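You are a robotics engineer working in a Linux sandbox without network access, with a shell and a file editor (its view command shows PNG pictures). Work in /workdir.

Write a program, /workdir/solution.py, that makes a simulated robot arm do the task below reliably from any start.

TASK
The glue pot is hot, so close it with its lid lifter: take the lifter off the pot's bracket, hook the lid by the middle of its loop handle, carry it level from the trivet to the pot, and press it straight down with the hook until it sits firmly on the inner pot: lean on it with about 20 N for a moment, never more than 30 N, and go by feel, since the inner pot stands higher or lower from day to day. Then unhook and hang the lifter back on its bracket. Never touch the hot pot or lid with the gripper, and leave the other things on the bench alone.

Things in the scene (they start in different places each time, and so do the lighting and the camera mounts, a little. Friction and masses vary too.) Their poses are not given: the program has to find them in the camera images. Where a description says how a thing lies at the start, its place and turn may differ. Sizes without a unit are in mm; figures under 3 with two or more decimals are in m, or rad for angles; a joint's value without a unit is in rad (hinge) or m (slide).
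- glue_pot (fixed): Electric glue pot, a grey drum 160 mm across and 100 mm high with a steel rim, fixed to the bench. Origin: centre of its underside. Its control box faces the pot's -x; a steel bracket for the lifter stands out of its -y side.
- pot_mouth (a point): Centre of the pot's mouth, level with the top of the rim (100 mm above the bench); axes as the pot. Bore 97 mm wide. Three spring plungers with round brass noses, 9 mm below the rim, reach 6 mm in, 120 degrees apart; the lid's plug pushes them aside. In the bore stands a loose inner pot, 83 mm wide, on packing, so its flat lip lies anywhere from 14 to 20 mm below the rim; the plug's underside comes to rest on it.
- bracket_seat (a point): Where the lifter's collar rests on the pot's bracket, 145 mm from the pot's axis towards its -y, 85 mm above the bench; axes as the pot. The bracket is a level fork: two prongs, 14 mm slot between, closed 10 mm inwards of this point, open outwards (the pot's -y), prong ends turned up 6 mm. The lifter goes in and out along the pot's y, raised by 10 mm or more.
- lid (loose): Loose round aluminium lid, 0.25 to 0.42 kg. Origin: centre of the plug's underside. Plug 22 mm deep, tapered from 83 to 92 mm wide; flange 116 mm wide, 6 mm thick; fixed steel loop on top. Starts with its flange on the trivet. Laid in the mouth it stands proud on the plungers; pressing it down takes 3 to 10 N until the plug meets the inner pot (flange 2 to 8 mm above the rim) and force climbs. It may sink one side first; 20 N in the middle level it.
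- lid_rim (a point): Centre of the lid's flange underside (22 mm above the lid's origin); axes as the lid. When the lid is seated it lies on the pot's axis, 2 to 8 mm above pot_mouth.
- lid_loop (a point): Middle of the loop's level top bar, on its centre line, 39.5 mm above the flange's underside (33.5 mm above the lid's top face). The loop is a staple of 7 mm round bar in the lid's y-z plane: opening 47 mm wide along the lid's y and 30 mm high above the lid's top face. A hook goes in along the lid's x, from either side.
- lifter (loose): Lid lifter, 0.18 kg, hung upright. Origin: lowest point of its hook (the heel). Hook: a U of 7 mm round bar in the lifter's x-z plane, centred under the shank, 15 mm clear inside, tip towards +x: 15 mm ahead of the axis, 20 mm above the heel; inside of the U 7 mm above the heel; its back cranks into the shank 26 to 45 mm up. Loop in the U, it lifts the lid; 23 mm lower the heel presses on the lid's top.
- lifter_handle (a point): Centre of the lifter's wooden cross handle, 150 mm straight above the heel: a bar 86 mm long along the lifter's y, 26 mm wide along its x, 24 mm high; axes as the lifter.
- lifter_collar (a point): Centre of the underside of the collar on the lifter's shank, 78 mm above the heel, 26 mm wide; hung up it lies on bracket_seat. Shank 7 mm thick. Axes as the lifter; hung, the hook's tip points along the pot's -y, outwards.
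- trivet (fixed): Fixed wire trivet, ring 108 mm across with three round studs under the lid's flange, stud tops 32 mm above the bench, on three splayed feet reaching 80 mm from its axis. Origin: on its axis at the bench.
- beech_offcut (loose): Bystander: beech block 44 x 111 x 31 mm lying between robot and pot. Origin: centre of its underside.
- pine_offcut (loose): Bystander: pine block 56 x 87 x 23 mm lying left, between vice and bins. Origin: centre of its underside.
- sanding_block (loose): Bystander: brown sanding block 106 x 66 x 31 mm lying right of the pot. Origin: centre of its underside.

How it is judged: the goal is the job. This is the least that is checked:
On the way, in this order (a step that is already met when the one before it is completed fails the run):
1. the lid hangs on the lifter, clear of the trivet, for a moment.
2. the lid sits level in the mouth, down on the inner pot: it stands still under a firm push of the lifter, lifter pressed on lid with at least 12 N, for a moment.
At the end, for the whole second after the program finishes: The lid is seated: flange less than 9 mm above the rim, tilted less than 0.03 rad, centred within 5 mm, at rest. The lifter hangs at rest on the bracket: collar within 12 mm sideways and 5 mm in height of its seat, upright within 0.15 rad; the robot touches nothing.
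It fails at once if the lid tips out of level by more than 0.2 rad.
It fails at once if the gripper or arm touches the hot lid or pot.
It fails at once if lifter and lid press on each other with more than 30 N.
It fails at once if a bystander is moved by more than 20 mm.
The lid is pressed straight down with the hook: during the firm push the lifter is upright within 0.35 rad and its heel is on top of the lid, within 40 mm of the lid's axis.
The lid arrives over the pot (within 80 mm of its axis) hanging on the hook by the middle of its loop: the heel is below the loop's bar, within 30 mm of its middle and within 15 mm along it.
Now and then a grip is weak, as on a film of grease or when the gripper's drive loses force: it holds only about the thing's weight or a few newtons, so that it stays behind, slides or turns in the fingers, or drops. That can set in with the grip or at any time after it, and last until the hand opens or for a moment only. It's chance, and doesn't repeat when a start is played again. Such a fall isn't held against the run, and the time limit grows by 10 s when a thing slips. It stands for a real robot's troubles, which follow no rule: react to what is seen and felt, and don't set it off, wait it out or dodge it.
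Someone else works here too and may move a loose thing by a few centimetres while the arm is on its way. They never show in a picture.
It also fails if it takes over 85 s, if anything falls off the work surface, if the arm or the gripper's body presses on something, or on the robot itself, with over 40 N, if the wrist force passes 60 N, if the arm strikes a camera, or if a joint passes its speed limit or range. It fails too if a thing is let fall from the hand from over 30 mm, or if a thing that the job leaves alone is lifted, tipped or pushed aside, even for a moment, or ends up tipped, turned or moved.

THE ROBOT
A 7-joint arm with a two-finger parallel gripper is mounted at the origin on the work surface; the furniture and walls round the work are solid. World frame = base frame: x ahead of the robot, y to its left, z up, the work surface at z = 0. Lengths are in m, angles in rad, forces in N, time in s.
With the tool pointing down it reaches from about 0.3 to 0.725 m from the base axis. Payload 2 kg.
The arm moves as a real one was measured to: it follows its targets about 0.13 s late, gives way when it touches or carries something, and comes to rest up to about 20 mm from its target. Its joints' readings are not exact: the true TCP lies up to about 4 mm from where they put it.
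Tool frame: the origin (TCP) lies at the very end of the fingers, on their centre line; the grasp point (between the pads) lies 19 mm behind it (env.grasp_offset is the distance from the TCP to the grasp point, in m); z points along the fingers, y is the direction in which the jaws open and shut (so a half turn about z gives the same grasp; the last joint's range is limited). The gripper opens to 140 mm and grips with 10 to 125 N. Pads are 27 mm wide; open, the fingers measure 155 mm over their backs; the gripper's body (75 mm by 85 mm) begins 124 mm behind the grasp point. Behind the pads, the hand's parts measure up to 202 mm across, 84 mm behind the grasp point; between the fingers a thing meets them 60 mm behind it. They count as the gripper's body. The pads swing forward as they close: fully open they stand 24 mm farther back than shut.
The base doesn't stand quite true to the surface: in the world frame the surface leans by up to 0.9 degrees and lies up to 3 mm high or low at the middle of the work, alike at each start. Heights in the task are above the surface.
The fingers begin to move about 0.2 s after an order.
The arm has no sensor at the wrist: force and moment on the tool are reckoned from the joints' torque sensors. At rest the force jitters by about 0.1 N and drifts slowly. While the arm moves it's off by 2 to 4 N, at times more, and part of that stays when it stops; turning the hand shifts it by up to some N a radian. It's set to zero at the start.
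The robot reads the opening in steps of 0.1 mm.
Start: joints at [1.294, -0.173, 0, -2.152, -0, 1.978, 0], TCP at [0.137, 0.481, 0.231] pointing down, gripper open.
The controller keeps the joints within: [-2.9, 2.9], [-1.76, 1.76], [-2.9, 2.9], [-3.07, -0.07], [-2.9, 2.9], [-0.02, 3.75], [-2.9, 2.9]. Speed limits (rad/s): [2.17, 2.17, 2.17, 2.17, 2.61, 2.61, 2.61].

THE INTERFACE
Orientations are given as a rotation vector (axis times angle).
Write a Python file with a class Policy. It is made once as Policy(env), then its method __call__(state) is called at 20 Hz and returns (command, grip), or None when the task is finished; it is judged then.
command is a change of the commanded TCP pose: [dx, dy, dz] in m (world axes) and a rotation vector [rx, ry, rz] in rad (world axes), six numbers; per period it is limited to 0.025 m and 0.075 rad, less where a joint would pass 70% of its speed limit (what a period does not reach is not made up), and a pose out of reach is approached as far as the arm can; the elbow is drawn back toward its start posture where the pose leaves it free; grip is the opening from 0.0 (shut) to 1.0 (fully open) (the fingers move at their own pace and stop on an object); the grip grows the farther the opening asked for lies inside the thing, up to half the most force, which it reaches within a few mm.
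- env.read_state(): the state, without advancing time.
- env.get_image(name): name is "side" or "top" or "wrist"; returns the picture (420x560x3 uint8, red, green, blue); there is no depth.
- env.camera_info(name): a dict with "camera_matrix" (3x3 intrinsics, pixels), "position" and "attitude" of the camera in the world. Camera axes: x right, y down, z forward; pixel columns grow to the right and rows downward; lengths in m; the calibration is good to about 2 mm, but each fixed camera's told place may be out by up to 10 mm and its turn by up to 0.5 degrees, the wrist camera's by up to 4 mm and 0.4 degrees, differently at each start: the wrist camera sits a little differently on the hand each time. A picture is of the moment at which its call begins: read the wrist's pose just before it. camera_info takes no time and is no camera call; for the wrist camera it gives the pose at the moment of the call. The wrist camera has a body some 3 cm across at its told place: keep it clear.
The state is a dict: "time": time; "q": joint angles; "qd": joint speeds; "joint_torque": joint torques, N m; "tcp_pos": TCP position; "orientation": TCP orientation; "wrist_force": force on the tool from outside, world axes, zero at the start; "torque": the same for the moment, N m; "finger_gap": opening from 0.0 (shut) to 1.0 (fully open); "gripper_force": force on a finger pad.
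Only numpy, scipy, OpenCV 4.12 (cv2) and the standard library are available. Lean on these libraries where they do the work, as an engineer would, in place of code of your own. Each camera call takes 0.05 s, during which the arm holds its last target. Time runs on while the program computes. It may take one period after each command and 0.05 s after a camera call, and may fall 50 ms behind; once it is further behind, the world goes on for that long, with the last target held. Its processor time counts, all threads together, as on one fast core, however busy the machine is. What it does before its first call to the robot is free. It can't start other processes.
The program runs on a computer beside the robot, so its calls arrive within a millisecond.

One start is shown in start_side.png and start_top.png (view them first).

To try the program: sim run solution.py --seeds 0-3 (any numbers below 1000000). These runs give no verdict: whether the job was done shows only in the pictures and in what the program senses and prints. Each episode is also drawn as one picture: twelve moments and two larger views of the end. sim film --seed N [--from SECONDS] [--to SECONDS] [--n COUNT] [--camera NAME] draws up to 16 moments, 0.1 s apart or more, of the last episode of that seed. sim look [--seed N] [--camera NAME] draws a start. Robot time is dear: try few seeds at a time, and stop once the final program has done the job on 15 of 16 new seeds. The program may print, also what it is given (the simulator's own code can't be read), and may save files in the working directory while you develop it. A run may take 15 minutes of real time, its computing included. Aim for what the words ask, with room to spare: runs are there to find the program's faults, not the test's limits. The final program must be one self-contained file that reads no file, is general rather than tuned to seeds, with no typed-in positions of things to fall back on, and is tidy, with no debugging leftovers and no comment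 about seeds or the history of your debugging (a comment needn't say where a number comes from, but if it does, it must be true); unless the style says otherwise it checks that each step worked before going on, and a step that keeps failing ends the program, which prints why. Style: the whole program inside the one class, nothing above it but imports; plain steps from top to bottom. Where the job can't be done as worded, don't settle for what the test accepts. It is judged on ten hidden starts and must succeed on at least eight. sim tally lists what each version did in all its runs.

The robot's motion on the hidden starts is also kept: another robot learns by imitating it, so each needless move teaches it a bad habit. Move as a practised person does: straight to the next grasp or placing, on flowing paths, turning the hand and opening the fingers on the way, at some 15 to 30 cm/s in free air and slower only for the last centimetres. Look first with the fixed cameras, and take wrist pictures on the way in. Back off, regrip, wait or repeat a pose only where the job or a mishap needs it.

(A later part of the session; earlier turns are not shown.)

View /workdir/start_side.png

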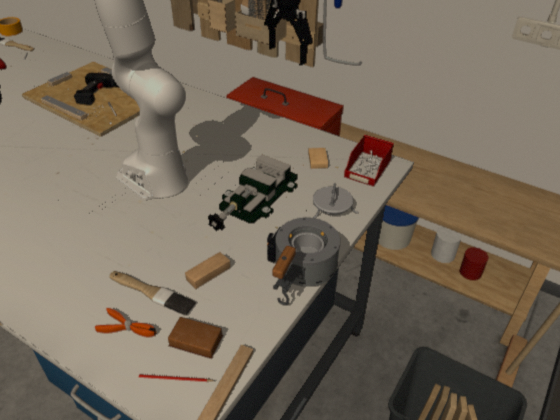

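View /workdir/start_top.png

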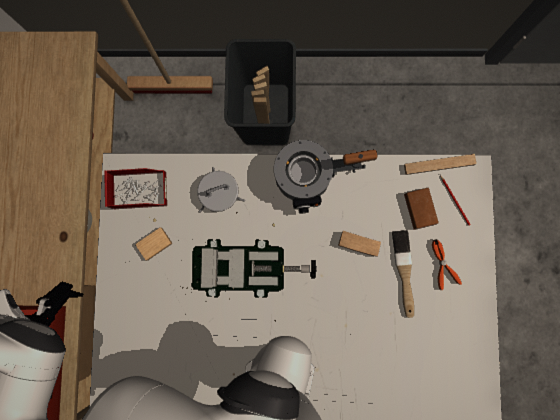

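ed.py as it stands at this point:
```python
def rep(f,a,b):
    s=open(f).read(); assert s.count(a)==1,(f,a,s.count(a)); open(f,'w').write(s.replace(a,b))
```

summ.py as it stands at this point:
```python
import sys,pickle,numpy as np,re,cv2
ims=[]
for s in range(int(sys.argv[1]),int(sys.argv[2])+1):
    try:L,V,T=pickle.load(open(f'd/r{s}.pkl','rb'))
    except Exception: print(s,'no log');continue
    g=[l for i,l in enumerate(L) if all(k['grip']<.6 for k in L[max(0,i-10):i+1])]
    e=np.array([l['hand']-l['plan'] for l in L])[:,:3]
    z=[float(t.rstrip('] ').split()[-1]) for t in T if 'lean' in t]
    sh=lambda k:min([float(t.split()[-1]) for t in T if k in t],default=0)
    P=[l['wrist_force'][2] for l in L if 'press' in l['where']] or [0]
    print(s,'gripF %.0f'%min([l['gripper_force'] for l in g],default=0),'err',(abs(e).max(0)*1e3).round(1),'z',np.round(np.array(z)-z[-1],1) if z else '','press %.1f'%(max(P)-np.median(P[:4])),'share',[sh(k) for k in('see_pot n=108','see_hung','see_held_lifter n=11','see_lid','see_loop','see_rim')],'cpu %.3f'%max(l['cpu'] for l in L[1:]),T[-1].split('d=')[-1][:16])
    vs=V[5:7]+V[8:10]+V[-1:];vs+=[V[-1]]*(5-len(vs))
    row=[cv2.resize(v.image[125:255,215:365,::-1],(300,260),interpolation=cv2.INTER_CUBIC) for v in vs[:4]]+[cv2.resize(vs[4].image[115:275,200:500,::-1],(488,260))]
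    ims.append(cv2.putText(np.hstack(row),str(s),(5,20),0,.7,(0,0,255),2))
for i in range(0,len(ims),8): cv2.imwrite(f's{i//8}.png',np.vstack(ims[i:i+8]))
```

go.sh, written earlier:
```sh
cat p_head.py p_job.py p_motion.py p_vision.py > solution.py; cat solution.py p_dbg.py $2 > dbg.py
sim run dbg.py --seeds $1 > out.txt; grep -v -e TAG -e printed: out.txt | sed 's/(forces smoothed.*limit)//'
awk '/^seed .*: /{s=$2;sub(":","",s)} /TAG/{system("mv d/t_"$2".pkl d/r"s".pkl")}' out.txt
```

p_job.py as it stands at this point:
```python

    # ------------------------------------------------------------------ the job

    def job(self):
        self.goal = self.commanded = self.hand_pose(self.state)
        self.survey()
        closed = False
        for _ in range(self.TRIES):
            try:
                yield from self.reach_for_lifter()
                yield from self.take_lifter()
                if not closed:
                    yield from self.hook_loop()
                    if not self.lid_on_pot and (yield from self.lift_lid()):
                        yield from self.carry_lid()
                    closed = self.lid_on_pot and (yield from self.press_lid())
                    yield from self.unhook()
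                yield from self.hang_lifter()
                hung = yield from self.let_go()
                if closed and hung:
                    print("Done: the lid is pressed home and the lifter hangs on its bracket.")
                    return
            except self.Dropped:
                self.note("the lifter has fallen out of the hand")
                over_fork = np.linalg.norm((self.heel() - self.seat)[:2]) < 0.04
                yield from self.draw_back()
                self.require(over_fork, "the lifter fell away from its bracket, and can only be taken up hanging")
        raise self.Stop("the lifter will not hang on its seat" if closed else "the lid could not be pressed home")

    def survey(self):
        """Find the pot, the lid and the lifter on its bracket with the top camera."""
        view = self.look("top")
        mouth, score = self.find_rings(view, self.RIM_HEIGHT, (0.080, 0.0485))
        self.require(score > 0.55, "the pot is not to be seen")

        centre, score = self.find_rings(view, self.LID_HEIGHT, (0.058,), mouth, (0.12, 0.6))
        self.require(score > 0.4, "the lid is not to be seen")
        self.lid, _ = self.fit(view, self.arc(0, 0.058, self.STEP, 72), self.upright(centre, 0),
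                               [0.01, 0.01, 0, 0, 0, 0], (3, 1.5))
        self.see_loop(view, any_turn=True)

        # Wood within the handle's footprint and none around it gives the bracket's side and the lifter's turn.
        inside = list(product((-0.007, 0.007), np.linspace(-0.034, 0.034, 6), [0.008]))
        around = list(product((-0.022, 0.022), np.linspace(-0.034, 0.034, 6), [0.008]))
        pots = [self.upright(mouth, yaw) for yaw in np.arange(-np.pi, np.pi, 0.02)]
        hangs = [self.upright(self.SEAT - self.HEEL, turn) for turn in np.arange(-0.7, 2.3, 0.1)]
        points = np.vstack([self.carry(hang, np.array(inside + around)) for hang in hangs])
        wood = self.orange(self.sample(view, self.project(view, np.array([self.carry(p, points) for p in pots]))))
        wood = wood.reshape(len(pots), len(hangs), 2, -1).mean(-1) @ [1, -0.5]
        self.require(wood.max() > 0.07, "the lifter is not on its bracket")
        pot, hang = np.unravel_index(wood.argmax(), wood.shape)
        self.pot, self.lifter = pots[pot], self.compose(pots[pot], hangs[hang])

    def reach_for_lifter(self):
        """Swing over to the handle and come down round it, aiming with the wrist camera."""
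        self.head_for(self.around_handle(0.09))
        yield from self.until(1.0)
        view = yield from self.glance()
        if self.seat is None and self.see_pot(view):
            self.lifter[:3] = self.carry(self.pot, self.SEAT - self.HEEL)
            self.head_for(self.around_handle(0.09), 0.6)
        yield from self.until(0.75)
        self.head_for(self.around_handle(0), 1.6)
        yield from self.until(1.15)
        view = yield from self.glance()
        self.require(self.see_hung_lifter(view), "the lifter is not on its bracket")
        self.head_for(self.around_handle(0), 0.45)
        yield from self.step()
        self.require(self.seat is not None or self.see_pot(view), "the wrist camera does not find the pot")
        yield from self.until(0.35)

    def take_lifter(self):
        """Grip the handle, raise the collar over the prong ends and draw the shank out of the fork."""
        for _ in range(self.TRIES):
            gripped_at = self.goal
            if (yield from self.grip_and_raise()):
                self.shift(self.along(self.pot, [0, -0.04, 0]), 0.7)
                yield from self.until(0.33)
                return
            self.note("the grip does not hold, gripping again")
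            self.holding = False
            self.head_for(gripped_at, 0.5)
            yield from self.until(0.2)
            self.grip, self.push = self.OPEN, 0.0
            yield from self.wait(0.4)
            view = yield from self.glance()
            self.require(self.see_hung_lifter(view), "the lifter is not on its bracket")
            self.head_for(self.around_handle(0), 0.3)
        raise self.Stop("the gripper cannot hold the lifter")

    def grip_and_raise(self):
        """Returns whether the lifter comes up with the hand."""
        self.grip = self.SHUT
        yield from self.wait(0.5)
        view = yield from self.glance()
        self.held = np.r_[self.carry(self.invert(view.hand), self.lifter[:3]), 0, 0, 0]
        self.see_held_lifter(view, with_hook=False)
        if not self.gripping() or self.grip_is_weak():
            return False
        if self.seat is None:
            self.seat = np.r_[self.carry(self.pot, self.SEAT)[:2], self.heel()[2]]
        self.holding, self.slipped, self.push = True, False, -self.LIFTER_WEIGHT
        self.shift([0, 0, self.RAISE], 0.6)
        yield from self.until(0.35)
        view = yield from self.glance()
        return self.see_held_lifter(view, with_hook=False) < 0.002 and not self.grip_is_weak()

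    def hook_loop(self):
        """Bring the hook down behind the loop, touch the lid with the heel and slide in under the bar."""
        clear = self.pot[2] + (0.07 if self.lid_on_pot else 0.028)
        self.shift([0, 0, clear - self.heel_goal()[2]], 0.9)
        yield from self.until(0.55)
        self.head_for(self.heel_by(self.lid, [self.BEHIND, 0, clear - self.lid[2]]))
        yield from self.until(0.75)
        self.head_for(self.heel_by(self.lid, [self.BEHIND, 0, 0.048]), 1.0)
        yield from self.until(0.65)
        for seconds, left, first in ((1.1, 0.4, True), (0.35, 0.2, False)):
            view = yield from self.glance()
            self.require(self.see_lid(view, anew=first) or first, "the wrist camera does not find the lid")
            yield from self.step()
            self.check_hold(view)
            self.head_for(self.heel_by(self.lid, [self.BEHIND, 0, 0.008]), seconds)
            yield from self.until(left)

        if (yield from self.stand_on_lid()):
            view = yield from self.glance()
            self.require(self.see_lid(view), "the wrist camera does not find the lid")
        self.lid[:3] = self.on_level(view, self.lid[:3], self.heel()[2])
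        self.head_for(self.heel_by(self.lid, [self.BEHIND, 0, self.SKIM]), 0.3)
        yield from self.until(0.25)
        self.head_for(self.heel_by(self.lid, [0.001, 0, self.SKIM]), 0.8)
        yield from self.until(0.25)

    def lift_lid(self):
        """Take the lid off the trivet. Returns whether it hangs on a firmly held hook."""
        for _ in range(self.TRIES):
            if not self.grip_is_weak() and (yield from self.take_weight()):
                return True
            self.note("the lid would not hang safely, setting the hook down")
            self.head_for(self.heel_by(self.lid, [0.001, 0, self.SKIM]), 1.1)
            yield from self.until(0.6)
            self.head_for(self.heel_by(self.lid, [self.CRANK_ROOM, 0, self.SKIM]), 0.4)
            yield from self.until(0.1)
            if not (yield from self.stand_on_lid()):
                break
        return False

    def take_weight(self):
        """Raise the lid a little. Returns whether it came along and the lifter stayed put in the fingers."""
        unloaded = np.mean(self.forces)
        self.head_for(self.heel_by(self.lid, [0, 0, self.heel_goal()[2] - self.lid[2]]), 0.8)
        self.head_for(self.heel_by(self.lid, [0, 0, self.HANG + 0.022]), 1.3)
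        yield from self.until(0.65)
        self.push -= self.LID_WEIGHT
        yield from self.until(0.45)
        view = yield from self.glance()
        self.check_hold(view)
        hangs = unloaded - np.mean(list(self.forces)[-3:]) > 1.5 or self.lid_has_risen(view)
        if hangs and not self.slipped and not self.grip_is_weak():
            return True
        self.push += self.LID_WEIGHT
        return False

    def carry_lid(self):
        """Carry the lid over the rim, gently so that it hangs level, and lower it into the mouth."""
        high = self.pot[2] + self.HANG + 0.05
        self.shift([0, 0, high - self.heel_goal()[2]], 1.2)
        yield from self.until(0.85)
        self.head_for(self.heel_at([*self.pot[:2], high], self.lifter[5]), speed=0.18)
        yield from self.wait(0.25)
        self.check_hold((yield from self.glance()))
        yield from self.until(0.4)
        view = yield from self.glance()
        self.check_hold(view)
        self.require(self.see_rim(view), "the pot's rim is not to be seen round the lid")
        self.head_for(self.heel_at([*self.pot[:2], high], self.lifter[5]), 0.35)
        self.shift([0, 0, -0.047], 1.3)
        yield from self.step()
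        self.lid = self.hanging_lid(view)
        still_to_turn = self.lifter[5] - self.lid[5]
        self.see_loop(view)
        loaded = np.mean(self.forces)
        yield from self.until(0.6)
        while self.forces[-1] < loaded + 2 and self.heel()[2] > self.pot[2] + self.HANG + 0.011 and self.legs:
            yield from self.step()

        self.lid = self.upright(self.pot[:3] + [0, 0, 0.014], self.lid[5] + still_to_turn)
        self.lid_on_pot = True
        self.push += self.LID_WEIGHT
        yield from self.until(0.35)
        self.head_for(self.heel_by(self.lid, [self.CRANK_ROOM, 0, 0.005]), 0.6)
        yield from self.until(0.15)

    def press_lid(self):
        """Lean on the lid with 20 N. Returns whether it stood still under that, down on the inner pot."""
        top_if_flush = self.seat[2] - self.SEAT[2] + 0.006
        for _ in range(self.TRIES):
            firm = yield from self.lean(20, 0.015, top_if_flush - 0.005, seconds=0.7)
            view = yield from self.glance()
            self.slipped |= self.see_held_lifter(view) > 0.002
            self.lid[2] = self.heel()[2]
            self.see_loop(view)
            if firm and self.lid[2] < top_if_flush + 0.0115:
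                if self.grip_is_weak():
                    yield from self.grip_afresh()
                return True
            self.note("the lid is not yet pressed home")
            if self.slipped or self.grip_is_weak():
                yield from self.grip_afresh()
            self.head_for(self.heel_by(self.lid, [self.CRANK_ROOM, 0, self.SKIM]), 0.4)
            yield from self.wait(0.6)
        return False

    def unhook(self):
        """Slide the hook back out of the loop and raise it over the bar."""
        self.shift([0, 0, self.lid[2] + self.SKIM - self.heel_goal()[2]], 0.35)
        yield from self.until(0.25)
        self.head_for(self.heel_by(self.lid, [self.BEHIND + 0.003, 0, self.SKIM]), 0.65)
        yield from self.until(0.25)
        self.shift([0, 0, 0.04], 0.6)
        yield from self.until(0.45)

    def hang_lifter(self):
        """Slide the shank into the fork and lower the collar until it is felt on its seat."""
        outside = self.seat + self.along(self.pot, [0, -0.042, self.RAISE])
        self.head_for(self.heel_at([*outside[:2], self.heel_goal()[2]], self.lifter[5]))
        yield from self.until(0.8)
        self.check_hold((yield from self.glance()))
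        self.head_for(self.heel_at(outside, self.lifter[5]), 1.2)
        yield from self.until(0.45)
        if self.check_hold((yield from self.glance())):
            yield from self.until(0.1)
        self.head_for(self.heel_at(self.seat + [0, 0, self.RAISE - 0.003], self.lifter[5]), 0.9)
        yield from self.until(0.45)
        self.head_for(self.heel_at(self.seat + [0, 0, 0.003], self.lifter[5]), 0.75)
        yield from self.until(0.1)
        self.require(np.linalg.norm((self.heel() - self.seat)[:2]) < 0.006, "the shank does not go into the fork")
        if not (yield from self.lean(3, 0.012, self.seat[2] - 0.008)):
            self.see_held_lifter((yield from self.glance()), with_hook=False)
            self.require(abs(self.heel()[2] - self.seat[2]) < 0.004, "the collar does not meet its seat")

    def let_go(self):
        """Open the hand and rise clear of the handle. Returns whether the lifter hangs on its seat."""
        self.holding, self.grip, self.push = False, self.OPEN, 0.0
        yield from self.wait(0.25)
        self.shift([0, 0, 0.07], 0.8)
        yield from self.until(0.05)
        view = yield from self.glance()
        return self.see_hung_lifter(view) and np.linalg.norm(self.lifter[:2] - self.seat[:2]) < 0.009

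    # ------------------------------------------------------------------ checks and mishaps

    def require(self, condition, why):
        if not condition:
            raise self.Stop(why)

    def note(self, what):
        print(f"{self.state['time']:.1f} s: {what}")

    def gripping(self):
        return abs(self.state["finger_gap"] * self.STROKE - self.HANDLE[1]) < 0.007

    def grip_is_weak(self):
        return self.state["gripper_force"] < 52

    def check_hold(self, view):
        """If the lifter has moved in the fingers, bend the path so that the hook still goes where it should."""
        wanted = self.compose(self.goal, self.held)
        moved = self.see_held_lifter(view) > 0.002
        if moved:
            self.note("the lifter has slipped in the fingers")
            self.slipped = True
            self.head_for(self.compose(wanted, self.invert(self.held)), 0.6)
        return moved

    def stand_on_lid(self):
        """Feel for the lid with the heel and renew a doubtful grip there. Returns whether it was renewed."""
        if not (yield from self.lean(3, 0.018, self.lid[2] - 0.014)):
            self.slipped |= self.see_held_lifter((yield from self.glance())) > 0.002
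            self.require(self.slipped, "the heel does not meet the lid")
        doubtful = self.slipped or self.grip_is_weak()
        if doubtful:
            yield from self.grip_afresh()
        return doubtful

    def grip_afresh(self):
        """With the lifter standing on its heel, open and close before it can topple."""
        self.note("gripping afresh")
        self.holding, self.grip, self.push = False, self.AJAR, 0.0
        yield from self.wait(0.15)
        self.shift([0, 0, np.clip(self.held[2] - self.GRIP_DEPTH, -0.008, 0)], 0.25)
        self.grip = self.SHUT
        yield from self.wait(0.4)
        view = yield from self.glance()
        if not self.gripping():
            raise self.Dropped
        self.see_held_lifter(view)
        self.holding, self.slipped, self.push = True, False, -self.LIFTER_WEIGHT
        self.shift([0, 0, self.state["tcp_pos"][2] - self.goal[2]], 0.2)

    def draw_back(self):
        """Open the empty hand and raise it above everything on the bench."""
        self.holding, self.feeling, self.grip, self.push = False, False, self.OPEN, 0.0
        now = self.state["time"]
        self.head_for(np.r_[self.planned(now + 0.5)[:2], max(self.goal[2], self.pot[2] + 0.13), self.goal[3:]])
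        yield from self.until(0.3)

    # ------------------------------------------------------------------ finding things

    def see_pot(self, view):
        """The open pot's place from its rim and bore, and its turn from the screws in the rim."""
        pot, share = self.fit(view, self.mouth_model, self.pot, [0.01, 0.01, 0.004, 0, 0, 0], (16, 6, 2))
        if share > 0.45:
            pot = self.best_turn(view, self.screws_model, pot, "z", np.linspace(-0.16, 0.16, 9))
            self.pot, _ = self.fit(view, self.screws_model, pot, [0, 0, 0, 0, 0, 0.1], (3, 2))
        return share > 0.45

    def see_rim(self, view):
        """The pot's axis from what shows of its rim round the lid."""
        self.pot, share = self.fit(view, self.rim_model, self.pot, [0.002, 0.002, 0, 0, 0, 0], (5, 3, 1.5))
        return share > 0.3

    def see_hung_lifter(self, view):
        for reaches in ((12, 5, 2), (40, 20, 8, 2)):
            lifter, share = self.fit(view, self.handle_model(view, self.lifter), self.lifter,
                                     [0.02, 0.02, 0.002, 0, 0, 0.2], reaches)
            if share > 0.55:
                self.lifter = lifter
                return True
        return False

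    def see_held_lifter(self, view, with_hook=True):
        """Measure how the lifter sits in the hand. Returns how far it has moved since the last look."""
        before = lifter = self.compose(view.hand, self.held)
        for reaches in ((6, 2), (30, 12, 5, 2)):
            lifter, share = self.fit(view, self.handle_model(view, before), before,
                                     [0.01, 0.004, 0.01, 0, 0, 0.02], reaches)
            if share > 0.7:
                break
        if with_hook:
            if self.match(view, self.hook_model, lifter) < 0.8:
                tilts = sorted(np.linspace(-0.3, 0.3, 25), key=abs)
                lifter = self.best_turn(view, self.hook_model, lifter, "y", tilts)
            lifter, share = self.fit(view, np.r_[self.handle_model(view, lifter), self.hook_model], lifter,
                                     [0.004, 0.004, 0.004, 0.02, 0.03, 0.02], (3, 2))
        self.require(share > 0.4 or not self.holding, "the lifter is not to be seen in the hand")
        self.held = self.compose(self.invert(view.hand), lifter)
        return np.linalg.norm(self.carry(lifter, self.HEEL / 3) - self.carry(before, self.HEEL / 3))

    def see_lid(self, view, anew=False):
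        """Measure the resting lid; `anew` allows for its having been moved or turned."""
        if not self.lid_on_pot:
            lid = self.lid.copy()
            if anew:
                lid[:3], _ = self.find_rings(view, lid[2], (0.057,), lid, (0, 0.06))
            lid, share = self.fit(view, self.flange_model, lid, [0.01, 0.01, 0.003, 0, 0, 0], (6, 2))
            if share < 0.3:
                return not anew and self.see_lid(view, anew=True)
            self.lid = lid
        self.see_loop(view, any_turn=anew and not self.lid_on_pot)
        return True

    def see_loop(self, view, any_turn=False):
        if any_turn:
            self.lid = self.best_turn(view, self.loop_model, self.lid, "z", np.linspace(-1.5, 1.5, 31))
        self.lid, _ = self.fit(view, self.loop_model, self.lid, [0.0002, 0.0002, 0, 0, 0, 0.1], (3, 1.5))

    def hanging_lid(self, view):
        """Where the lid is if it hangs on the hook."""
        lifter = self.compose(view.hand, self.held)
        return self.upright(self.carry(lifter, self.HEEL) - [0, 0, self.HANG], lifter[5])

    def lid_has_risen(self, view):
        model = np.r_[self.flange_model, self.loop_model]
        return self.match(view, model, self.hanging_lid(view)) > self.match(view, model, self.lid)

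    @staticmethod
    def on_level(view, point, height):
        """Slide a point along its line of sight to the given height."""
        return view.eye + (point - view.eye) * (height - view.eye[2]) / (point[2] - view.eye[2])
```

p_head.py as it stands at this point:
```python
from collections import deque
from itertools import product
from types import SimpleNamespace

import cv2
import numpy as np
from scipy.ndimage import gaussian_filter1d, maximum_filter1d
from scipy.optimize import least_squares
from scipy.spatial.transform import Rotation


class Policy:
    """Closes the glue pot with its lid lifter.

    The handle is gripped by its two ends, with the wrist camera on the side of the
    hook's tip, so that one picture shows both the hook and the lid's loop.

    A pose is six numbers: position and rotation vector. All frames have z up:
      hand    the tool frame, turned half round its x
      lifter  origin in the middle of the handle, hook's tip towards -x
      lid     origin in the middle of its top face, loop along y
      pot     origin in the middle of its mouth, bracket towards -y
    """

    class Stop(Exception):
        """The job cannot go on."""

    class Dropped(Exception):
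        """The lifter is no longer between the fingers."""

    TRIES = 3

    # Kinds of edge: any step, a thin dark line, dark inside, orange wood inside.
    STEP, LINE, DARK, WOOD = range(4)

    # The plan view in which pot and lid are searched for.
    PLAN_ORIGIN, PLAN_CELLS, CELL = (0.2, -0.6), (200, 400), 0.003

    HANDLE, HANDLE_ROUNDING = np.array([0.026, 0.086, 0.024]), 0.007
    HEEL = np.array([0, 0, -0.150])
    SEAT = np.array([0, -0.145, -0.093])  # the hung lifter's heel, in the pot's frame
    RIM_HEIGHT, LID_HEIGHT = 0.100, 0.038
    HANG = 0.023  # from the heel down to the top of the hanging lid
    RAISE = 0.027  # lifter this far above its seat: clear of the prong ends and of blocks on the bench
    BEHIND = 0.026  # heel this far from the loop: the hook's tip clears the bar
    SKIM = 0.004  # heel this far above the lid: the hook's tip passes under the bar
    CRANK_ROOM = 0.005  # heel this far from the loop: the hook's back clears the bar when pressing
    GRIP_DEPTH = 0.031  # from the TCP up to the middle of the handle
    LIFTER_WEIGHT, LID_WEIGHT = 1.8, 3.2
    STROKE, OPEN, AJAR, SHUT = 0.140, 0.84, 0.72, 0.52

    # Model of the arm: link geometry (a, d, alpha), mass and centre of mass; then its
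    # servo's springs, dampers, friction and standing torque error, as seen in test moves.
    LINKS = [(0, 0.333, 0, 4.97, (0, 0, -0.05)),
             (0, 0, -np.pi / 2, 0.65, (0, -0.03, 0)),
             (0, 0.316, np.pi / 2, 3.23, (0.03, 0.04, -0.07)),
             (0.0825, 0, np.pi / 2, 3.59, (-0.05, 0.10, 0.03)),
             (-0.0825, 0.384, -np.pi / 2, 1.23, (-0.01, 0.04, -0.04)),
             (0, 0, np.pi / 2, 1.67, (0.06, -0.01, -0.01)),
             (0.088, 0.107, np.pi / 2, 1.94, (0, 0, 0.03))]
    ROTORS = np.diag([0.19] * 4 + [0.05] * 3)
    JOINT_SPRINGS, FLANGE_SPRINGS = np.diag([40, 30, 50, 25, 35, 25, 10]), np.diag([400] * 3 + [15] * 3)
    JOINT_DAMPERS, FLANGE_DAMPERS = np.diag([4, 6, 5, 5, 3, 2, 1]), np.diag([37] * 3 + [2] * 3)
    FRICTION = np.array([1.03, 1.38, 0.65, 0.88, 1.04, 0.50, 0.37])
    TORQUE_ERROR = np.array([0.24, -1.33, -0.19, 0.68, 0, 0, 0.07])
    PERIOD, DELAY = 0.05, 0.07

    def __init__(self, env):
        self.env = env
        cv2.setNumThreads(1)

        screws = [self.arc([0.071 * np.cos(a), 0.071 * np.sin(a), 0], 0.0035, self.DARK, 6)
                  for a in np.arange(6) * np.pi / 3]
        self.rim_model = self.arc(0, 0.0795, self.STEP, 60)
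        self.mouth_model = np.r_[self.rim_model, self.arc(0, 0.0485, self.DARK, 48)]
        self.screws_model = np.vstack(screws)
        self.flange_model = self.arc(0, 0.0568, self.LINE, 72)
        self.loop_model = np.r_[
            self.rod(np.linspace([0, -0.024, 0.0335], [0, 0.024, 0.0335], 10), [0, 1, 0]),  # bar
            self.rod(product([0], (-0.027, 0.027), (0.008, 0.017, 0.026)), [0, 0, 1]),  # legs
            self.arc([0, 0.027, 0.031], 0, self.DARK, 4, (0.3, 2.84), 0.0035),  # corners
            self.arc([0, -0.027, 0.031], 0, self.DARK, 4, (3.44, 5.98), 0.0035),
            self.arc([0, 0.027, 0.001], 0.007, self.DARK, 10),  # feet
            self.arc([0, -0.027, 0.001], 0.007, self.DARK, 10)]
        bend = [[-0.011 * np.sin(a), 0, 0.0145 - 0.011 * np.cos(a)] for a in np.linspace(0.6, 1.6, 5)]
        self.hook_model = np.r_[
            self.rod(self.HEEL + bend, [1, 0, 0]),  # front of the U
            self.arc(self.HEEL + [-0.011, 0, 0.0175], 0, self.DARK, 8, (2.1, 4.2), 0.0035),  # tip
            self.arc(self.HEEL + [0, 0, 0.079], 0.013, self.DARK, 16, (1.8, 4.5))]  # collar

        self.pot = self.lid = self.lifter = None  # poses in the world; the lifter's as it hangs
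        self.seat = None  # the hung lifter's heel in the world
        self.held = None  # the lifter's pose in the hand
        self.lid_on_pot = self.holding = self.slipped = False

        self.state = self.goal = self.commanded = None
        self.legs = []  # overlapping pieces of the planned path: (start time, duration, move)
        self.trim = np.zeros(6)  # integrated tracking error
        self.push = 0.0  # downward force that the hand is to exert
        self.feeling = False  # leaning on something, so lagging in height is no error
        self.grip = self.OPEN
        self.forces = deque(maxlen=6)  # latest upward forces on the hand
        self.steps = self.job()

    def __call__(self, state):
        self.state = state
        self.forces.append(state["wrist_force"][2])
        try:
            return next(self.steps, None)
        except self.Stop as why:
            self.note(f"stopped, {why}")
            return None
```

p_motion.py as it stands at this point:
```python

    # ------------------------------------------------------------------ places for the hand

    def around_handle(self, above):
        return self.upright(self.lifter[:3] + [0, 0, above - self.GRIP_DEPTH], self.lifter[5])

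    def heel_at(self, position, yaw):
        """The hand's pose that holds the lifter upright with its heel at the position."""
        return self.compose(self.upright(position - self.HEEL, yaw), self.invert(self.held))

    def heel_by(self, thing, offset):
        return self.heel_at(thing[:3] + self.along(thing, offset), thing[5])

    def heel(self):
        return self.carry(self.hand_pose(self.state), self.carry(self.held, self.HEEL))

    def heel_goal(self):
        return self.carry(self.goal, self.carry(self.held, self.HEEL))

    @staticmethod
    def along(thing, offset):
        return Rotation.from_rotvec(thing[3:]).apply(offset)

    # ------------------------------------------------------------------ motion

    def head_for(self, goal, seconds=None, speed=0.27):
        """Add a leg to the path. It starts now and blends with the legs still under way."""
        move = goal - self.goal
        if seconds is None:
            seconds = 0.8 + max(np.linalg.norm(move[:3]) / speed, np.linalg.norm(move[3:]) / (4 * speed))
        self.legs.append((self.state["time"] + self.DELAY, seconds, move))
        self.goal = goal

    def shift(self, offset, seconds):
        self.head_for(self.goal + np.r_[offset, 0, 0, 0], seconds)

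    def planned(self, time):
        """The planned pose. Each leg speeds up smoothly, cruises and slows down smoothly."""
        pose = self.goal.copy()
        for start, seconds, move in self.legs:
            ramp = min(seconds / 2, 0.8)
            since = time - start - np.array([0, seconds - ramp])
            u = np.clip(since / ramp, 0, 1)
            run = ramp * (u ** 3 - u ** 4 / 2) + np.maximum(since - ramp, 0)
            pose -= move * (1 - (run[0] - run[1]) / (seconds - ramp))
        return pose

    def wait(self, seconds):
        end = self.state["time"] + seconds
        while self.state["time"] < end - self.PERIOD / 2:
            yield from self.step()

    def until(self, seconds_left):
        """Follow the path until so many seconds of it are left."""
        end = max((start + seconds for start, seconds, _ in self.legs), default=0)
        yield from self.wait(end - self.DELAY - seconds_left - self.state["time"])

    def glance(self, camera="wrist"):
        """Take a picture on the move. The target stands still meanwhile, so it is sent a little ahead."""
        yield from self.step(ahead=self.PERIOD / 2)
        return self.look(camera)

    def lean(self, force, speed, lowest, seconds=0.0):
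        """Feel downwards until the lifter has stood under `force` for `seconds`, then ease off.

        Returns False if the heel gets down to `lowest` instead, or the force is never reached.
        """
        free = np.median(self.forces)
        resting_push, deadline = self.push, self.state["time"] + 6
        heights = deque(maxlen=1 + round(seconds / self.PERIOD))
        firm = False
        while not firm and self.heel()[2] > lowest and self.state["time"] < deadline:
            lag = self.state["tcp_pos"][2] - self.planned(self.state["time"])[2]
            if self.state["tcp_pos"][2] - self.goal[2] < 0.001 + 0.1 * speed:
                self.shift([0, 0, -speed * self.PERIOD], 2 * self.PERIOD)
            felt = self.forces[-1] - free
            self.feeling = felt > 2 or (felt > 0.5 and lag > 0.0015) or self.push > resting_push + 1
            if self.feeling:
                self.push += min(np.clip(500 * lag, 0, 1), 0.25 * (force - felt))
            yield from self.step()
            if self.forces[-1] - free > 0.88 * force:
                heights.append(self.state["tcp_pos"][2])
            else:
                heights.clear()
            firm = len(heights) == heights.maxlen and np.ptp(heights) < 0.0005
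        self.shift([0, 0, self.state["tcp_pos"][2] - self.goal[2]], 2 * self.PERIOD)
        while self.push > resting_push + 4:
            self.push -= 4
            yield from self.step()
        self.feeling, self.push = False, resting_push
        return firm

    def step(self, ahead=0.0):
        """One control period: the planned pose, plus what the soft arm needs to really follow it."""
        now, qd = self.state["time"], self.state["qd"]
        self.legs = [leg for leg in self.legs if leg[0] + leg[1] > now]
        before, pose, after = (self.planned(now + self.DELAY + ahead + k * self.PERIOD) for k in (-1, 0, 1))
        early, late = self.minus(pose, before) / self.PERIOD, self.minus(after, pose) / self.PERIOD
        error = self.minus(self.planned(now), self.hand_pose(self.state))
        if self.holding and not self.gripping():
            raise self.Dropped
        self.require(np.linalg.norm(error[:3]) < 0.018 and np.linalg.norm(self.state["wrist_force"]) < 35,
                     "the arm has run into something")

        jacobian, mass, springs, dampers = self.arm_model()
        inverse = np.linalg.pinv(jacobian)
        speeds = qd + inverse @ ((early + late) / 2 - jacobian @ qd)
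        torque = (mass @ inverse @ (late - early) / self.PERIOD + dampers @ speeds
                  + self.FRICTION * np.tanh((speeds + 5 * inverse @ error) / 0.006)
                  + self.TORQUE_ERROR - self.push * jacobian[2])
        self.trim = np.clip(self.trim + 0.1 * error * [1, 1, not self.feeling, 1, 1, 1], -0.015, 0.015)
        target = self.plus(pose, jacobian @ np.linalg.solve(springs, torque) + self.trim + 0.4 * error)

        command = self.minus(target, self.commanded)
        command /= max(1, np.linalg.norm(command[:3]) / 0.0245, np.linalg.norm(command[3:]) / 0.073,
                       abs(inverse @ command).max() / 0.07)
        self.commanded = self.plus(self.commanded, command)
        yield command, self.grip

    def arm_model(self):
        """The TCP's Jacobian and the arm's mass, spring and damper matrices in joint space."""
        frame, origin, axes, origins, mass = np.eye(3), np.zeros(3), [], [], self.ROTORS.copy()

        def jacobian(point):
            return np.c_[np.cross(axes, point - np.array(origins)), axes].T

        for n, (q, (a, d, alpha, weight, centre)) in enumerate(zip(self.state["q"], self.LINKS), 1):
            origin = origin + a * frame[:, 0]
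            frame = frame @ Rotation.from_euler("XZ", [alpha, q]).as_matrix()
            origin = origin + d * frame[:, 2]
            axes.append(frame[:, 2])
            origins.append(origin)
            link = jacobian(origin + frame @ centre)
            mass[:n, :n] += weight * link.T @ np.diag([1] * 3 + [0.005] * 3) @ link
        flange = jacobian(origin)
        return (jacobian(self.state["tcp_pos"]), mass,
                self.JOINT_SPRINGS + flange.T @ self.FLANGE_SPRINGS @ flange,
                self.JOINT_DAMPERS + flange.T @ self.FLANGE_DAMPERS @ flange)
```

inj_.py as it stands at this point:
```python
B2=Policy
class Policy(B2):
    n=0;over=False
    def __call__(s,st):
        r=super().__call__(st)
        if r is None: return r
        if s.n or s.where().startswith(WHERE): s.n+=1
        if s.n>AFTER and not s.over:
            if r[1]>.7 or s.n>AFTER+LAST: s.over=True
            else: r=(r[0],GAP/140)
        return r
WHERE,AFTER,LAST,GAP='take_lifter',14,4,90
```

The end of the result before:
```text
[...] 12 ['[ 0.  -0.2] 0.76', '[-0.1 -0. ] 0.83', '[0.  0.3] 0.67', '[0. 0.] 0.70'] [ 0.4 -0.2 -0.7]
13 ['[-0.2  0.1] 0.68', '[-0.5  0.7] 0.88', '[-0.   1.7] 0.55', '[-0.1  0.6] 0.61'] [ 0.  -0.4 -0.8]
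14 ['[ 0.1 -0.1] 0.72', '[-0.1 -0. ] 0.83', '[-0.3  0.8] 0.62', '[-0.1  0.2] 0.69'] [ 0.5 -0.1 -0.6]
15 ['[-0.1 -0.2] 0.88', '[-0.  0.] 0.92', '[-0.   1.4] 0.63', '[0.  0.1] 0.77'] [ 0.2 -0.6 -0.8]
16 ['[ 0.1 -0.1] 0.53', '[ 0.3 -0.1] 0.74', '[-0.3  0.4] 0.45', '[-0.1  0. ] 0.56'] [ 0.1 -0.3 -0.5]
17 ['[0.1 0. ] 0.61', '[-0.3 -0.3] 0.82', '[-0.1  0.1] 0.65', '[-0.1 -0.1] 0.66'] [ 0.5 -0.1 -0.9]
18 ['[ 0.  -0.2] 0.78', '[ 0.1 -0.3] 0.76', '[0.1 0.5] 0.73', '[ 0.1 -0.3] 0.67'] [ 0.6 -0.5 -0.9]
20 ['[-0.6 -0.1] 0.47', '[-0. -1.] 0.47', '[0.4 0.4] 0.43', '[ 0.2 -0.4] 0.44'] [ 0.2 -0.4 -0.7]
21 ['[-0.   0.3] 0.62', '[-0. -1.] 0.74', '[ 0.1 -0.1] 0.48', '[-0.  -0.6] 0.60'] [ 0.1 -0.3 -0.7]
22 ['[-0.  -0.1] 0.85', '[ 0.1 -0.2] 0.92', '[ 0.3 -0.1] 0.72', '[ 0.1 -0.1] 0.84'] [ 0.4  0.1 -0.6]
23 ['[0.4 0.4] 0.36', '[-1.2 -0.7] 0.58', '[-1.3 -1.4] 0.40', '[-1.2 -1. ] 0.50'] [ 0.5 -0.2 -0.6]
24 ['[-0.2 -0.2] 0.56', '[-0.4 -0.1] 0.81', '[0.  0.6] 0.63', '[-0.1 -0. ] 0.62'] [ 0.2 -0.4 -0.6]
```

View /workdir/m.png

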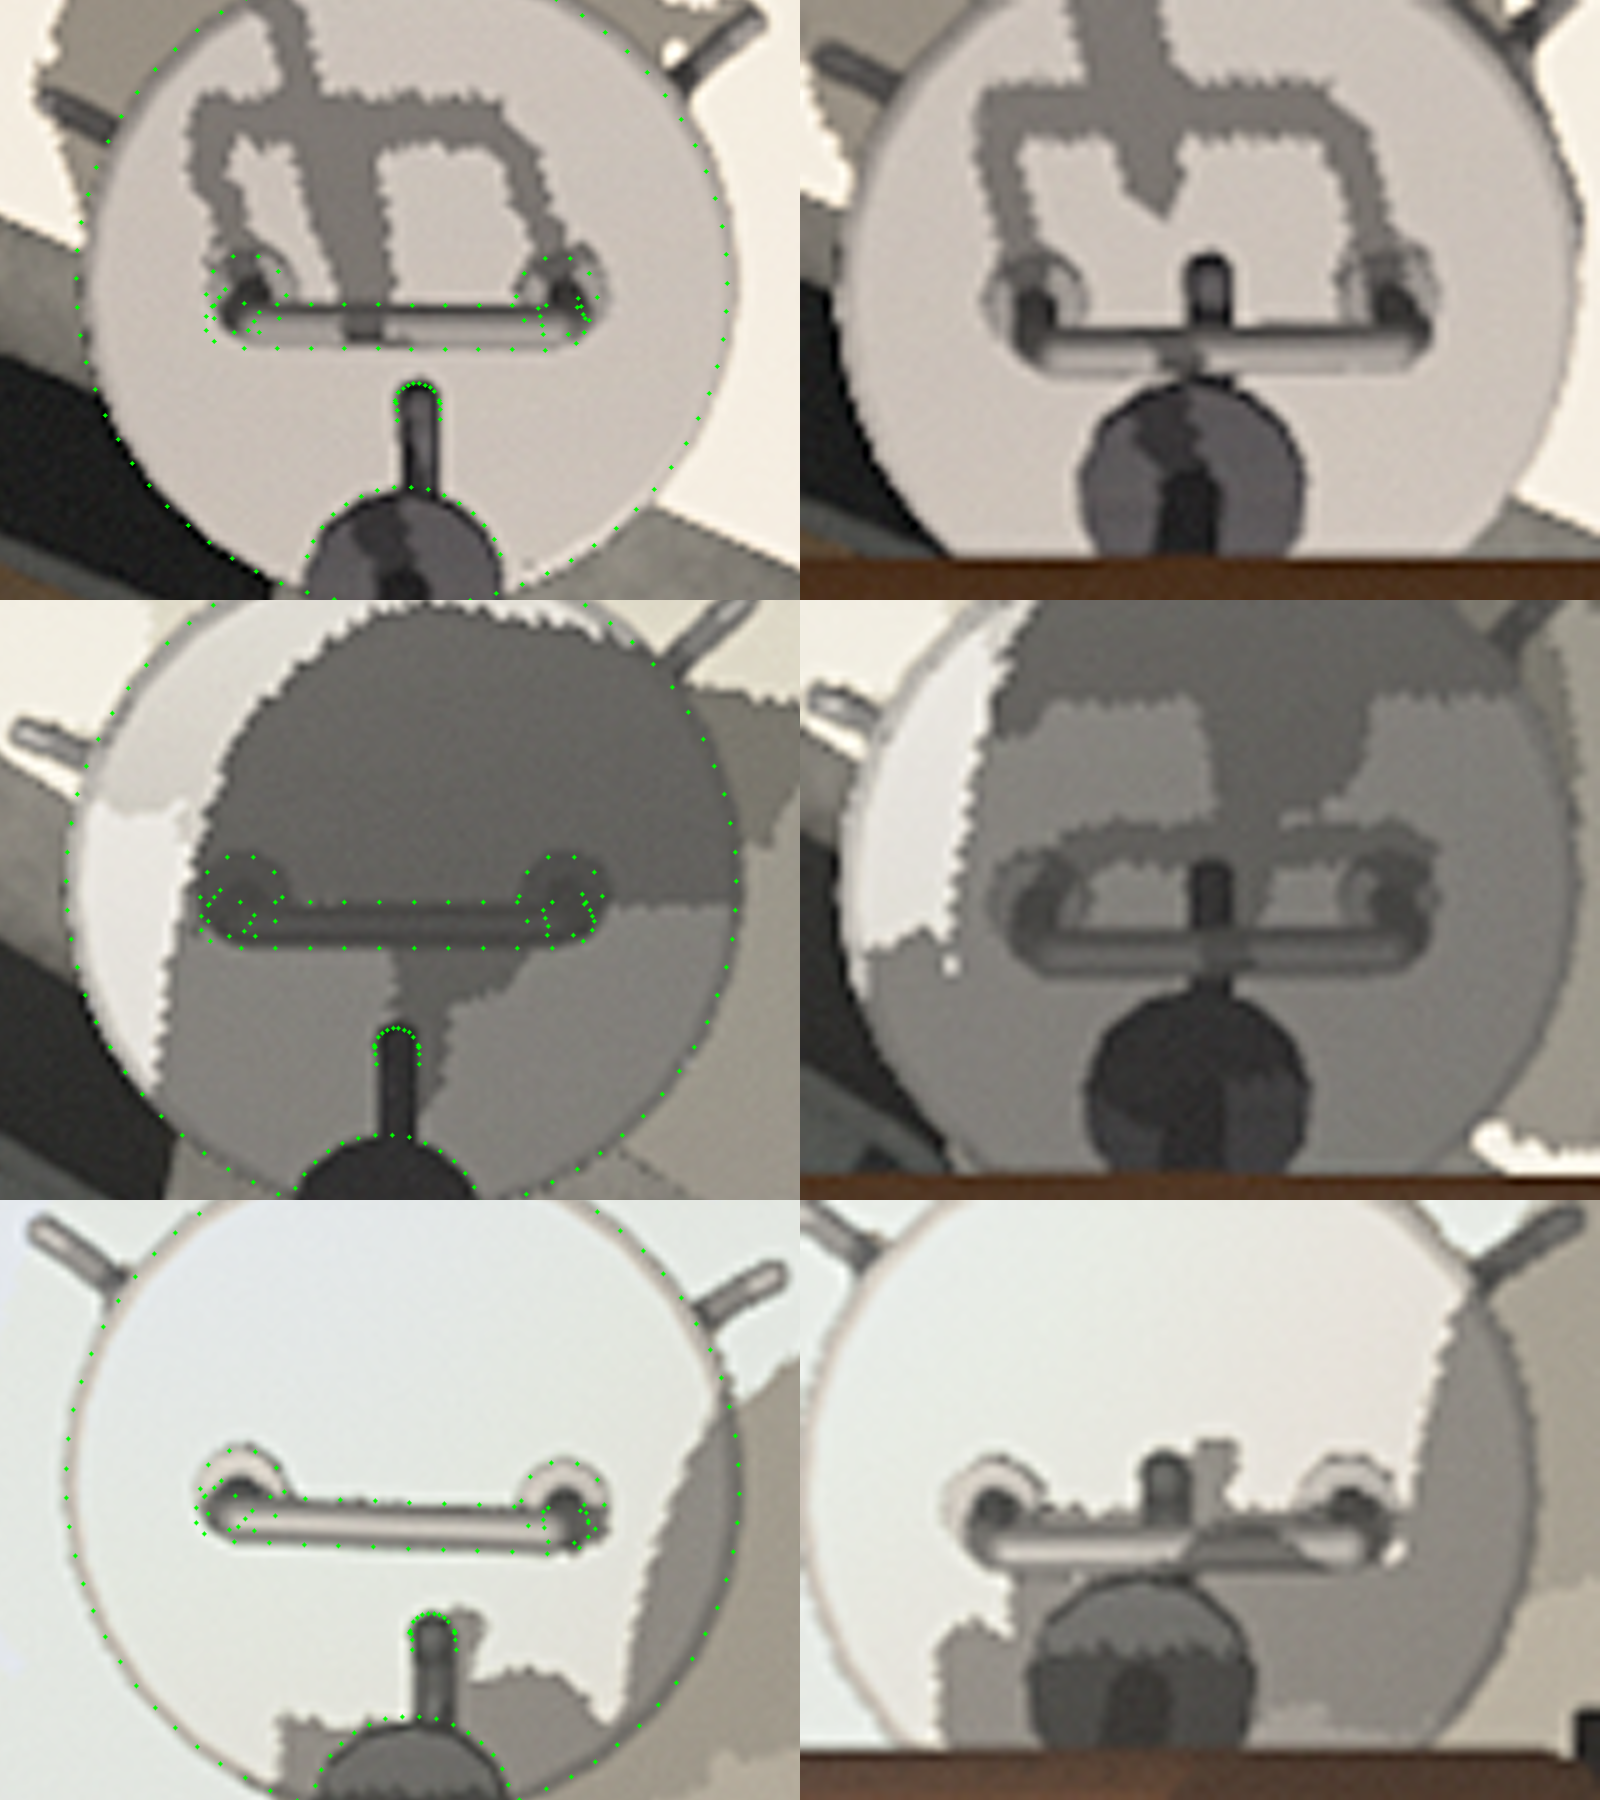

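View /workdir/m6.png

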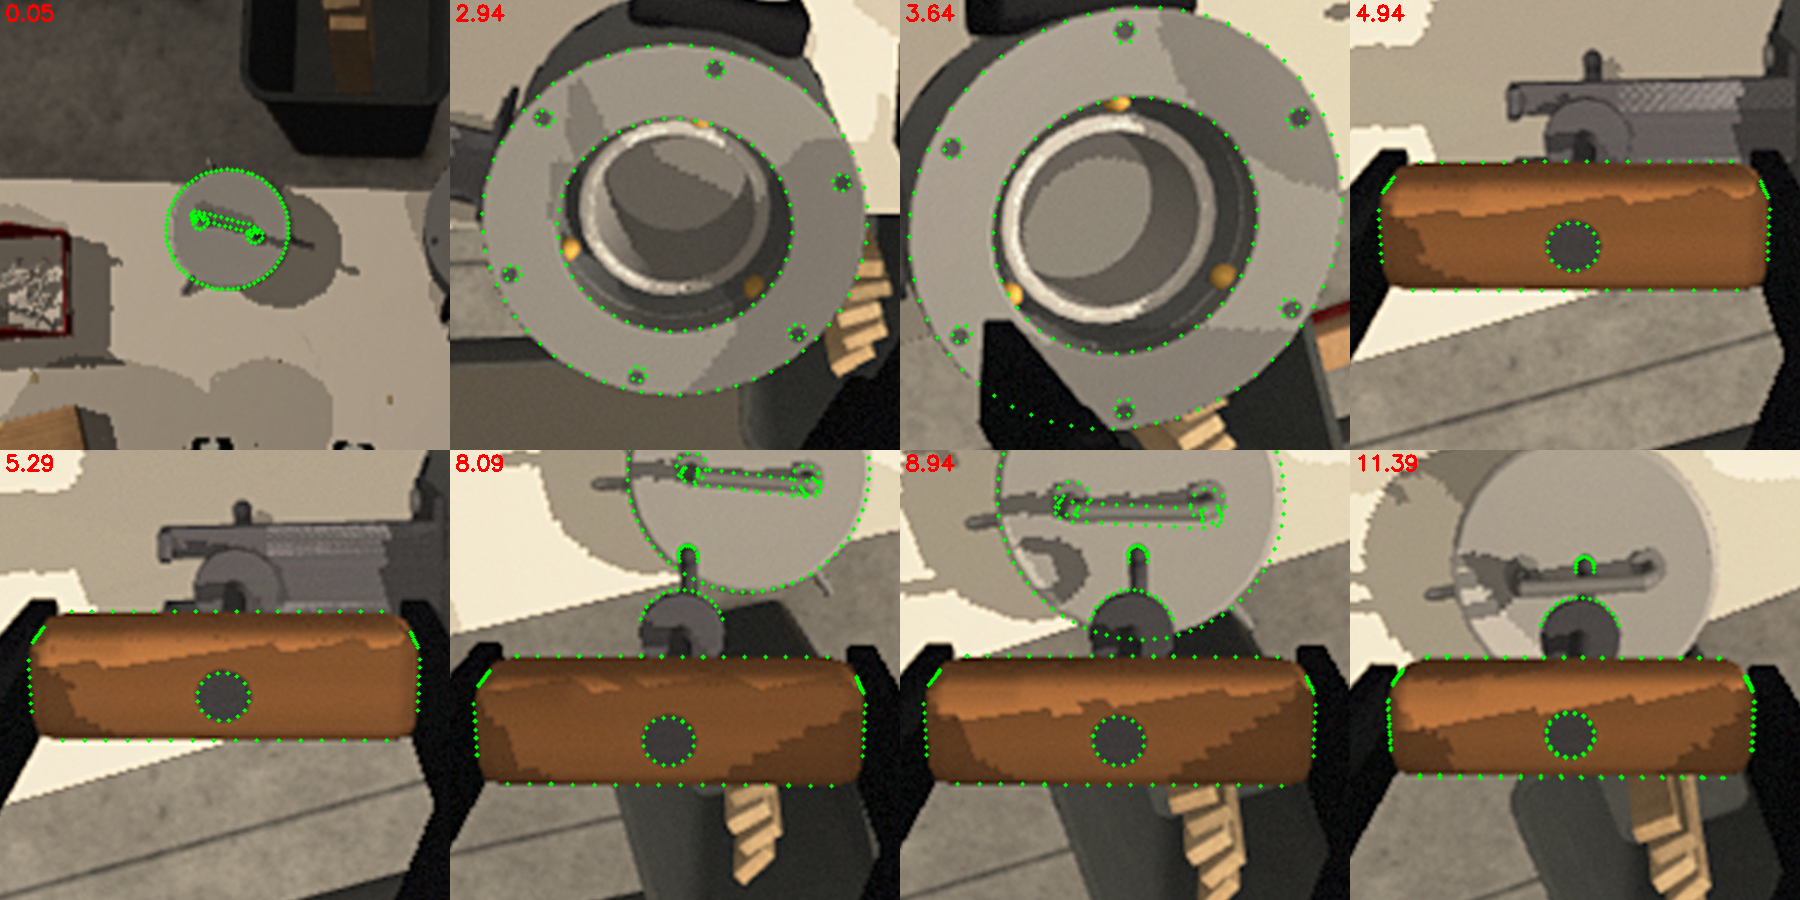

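```bash
cd /workdir; python3 - <<'E'
from ed import rep
j='p_job.py'
s=open(j).read()
a=s.index('    def take_lifter');b=s.index('    def hook_loop')
s=s[:a]+'''    def take_lifter(self):
        """Take the lifter off the bracket; if the grip fails, leave it there and grip again."""
        for _ in range(self.TRIES):
            if (yield from self.grip_handle()) and (yield from self.leave_fork()):
                return
            self.note("the grip does not hold, gripping again")
            if self.holding:
                self.halt()
                self.shift([*(self.seat - self.heel_goal())[:2], 0], 0.5)
                yield from self.until(0.25)
                yield from self.lean(3, 0.025, self.seat[2] - 0.003)
            self.holding, self.grip, self.push = False, self.OPEN, 0.0
            yield from self.wait(0.4)
            self.require(self.see_hung_lifter((yield from self.glance())), "the lifter is not on its bracket")
            self.head_for(self.around_handle(0), 0.5)
            yield from self.until(0.25)
        raise self.Stop("the gripper cannot hold the lifter")

    def grip_handle(self):
        """Close the hand and see how the handle sits in it. Returns whether it is gripped firmly."""
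        self.grip = self.SHUT
        yield from self.wait(0.5)
        view = yield from self.glance()
        if not self.gripping() or self.grip_is_weak():
            return False
        self.holding, self.slipped, self.push = True, False, -self.LIFTER_WEIGHT
        self.held = np.r_[self.carry(self.invert(view.hand), self.lifter[:3]), 0, 0, 0]
        self.see_held_lifter(view, with_hook=False)
        if self.seat is None:
            self.seat = np.r_[self.carry(self.pot, self.SEAT)[:2], self.heel()[2]]
        return True

    def leave_fork(self):
        """Raise the collar over the prong ends and draw the shank out. Returns whether the lifter comes along."""
        for offset, seconds, left in (([0, 0, self.RAISE], 0.6, 0.35), ([0, -0.04, 0], 0.7, 0.45)):
            self.shift(self.along(self.pot, offset), seconds)
            yield from self.until(left)
            if self.see_held_lifter((yield from self.glance()), with_hook=False) or self.grip_is_weak():
                return False
        return True

'''+s[b:]
open(j,'w').write(s)
rep(j,'''            self.head_for(self.heel_by(self.lid, [0.001, 0, self.SKIM]), 1.1)
            yield from self.until(0.6)
            self.head_for(self.heel_by(self.lid, [self.CRANK_ROOM, 0, self.SKIM]), 0.4)
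            yield from self.until(0.1)
''','''            self.halt()
            self.shift([0, 0, min(self.lid[2] + 0.014 - self.heel_goal()[2], 0)], 0.6)
            yield from self.until(0.1)
            self.head_for(self.heel_by(self.lid, [self.CRANK_ROOM, 0, self.heel_goal()[2] - self.lid[2]]), 0.4)
''')
rep(j,'''        self.check_hold(view)
        hangs =''','''        self.slipped |= self.see_held_lifter(view)
        hangs =''')
rep(j,"self.slipped |= self.see_held_lifter(view) > 0.002","self.slipped |= self.see_held_lifter(view)")
rep(j,"moved = self.see_held_lifter(view) > 0.002","moved = self.see_held_lifter(view)")
rep(j,"self.glance())) > 0.002","self.glance()))")
rep(j,"self.carry(before, self.HEEL / 3))","self.carry(before, self.HEEL / 3)) > 0.002")
rep(j,"Returns how far it has moved","Returns whether it has moved")
rep(j,"share > 0.4 or not self.holding","share > 0.4")
rep(j,"before = lifter = self","before = self")
rep(j,'''        """With the lifter standing on its heel, open and close before it can topple."""
        self.note("gripping afresh")
''','''        """Stand the lifter plumb on its heel, then open and close the hand before it can topple."""
        self.note("gripping afresh")
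        view = yield from self.glance()
        self.see_held_lifter(view)
        lifter = self.compose(view.hand, self.held)
        if np.hypot(*lifter[3:5]) > 0.02:
            self.head_for(self.heel_at(self.heel(), lifter[5]), 0.5)
            yield from self.until(0)
''')
rep(j,"[0.0002, 0.0002, 0, 0, 0, 0.1]","[0.0003, 0.001, 0, 0, 0, 0.1]")
rep(j,"self.arc(0, 0.058, self.STEP, 72), self.upright(centre, 0),\n                               [","self.flange_model, self.upright(centre, 0), [")
rep('p_head.py',"self.arc(0, 0.0568, self.LINE, 72)","np.r_[self.arc(0, 0.0568, self.LINE, 48), self.arc(0, 0.0577, self.STEP, 60)]")
rep('p_motion.py','''    def planned(''','''    def halt(self):
        """Drop the rest of a slow move."""
        self.goal, self.legs = self.planned(self.state["time"] + self.DELAY), []

    def planned(''')
E
t(){ (cat inj.py; echo "WHERE,AFTER,LAST,GAP=$2") > inj_.py; bash go.sh $1 inj_.py; python3 summ.py $1 $1; }
t 23 "'lift_lid',5,999,85.95"; t 25 "'take_lifter',14,4,90"; t 26 "'hang_lifter',8,4,85.99"
```

```text
seed 23: ran (27.84 s, 0.14 s of it while the program computed)
  peaks : {'wrist_N': 17.62, 'joint_speed': 0.29}
    8.1 s: the lifter has slipped in the fingers
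    9.6 s: gripping afresh
    12.0 s: the lid would not hang safely, setting the hook down
    13.1 s: gripping afresh
    Done: the lid is pressed home and the lifter hangs on its bracket.
seed 23 drawn, picture: /workdir/pics/film_43_23.png
1 run
23 gripF 0 err [2.6 3.5 4.4] z [ 32.   42.7 104.1   0. ] press 20.5 share [0.88, 1.0, 0.87, 0.44, 0.4, 0.73] cpu 0.059 [-0.8  0.3 -0.2 
seed 25: ran (25.07 s, 0.12 s of it while the program computed)
  peaks : {'wrist_N': 18.31, 'joint_speed': 0.32}
    5.6 s: the grip does not hold, gripping again
    Done: the lid is pressed home and the lifter hangs on its bracket.
seed 25 drawn, picture: /workdir/pics/film_44_25.png
1 run
25 gripF 0 err [5.4 8.7 4.4] z [ -6.8  27.4 102.1   0. ] press 21.0 share [0.85, 1.0, 0.86, 0.51, 0.5, 0.63] cpu 0.063 [ 0.4  3.9 -0.7 
seed 26: ran (26.4 s, 0.1 s of it while the program computed)
  peaks : {'wrist_N': 16.81, 'joint_speed': 0.33}
    11.4 s: the lid would not hang safely, setting the hook down
    12.6 s: gripping afresh
    Done: the lid is pressed home and the lifter hangs on its bracket.
seed 26 drawn, picture: /workdir/pics/film_45_26.png
1 run
26 gripF 2 err [2.7 3.4 4.9] z [ 29.6  32.8 103.3   0. ] press 19.6 share [0.42, 0.28, 0.86, 0.75, 0.57, 0.67] cpu 0.051 [-0.9  0.1  2.8
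```

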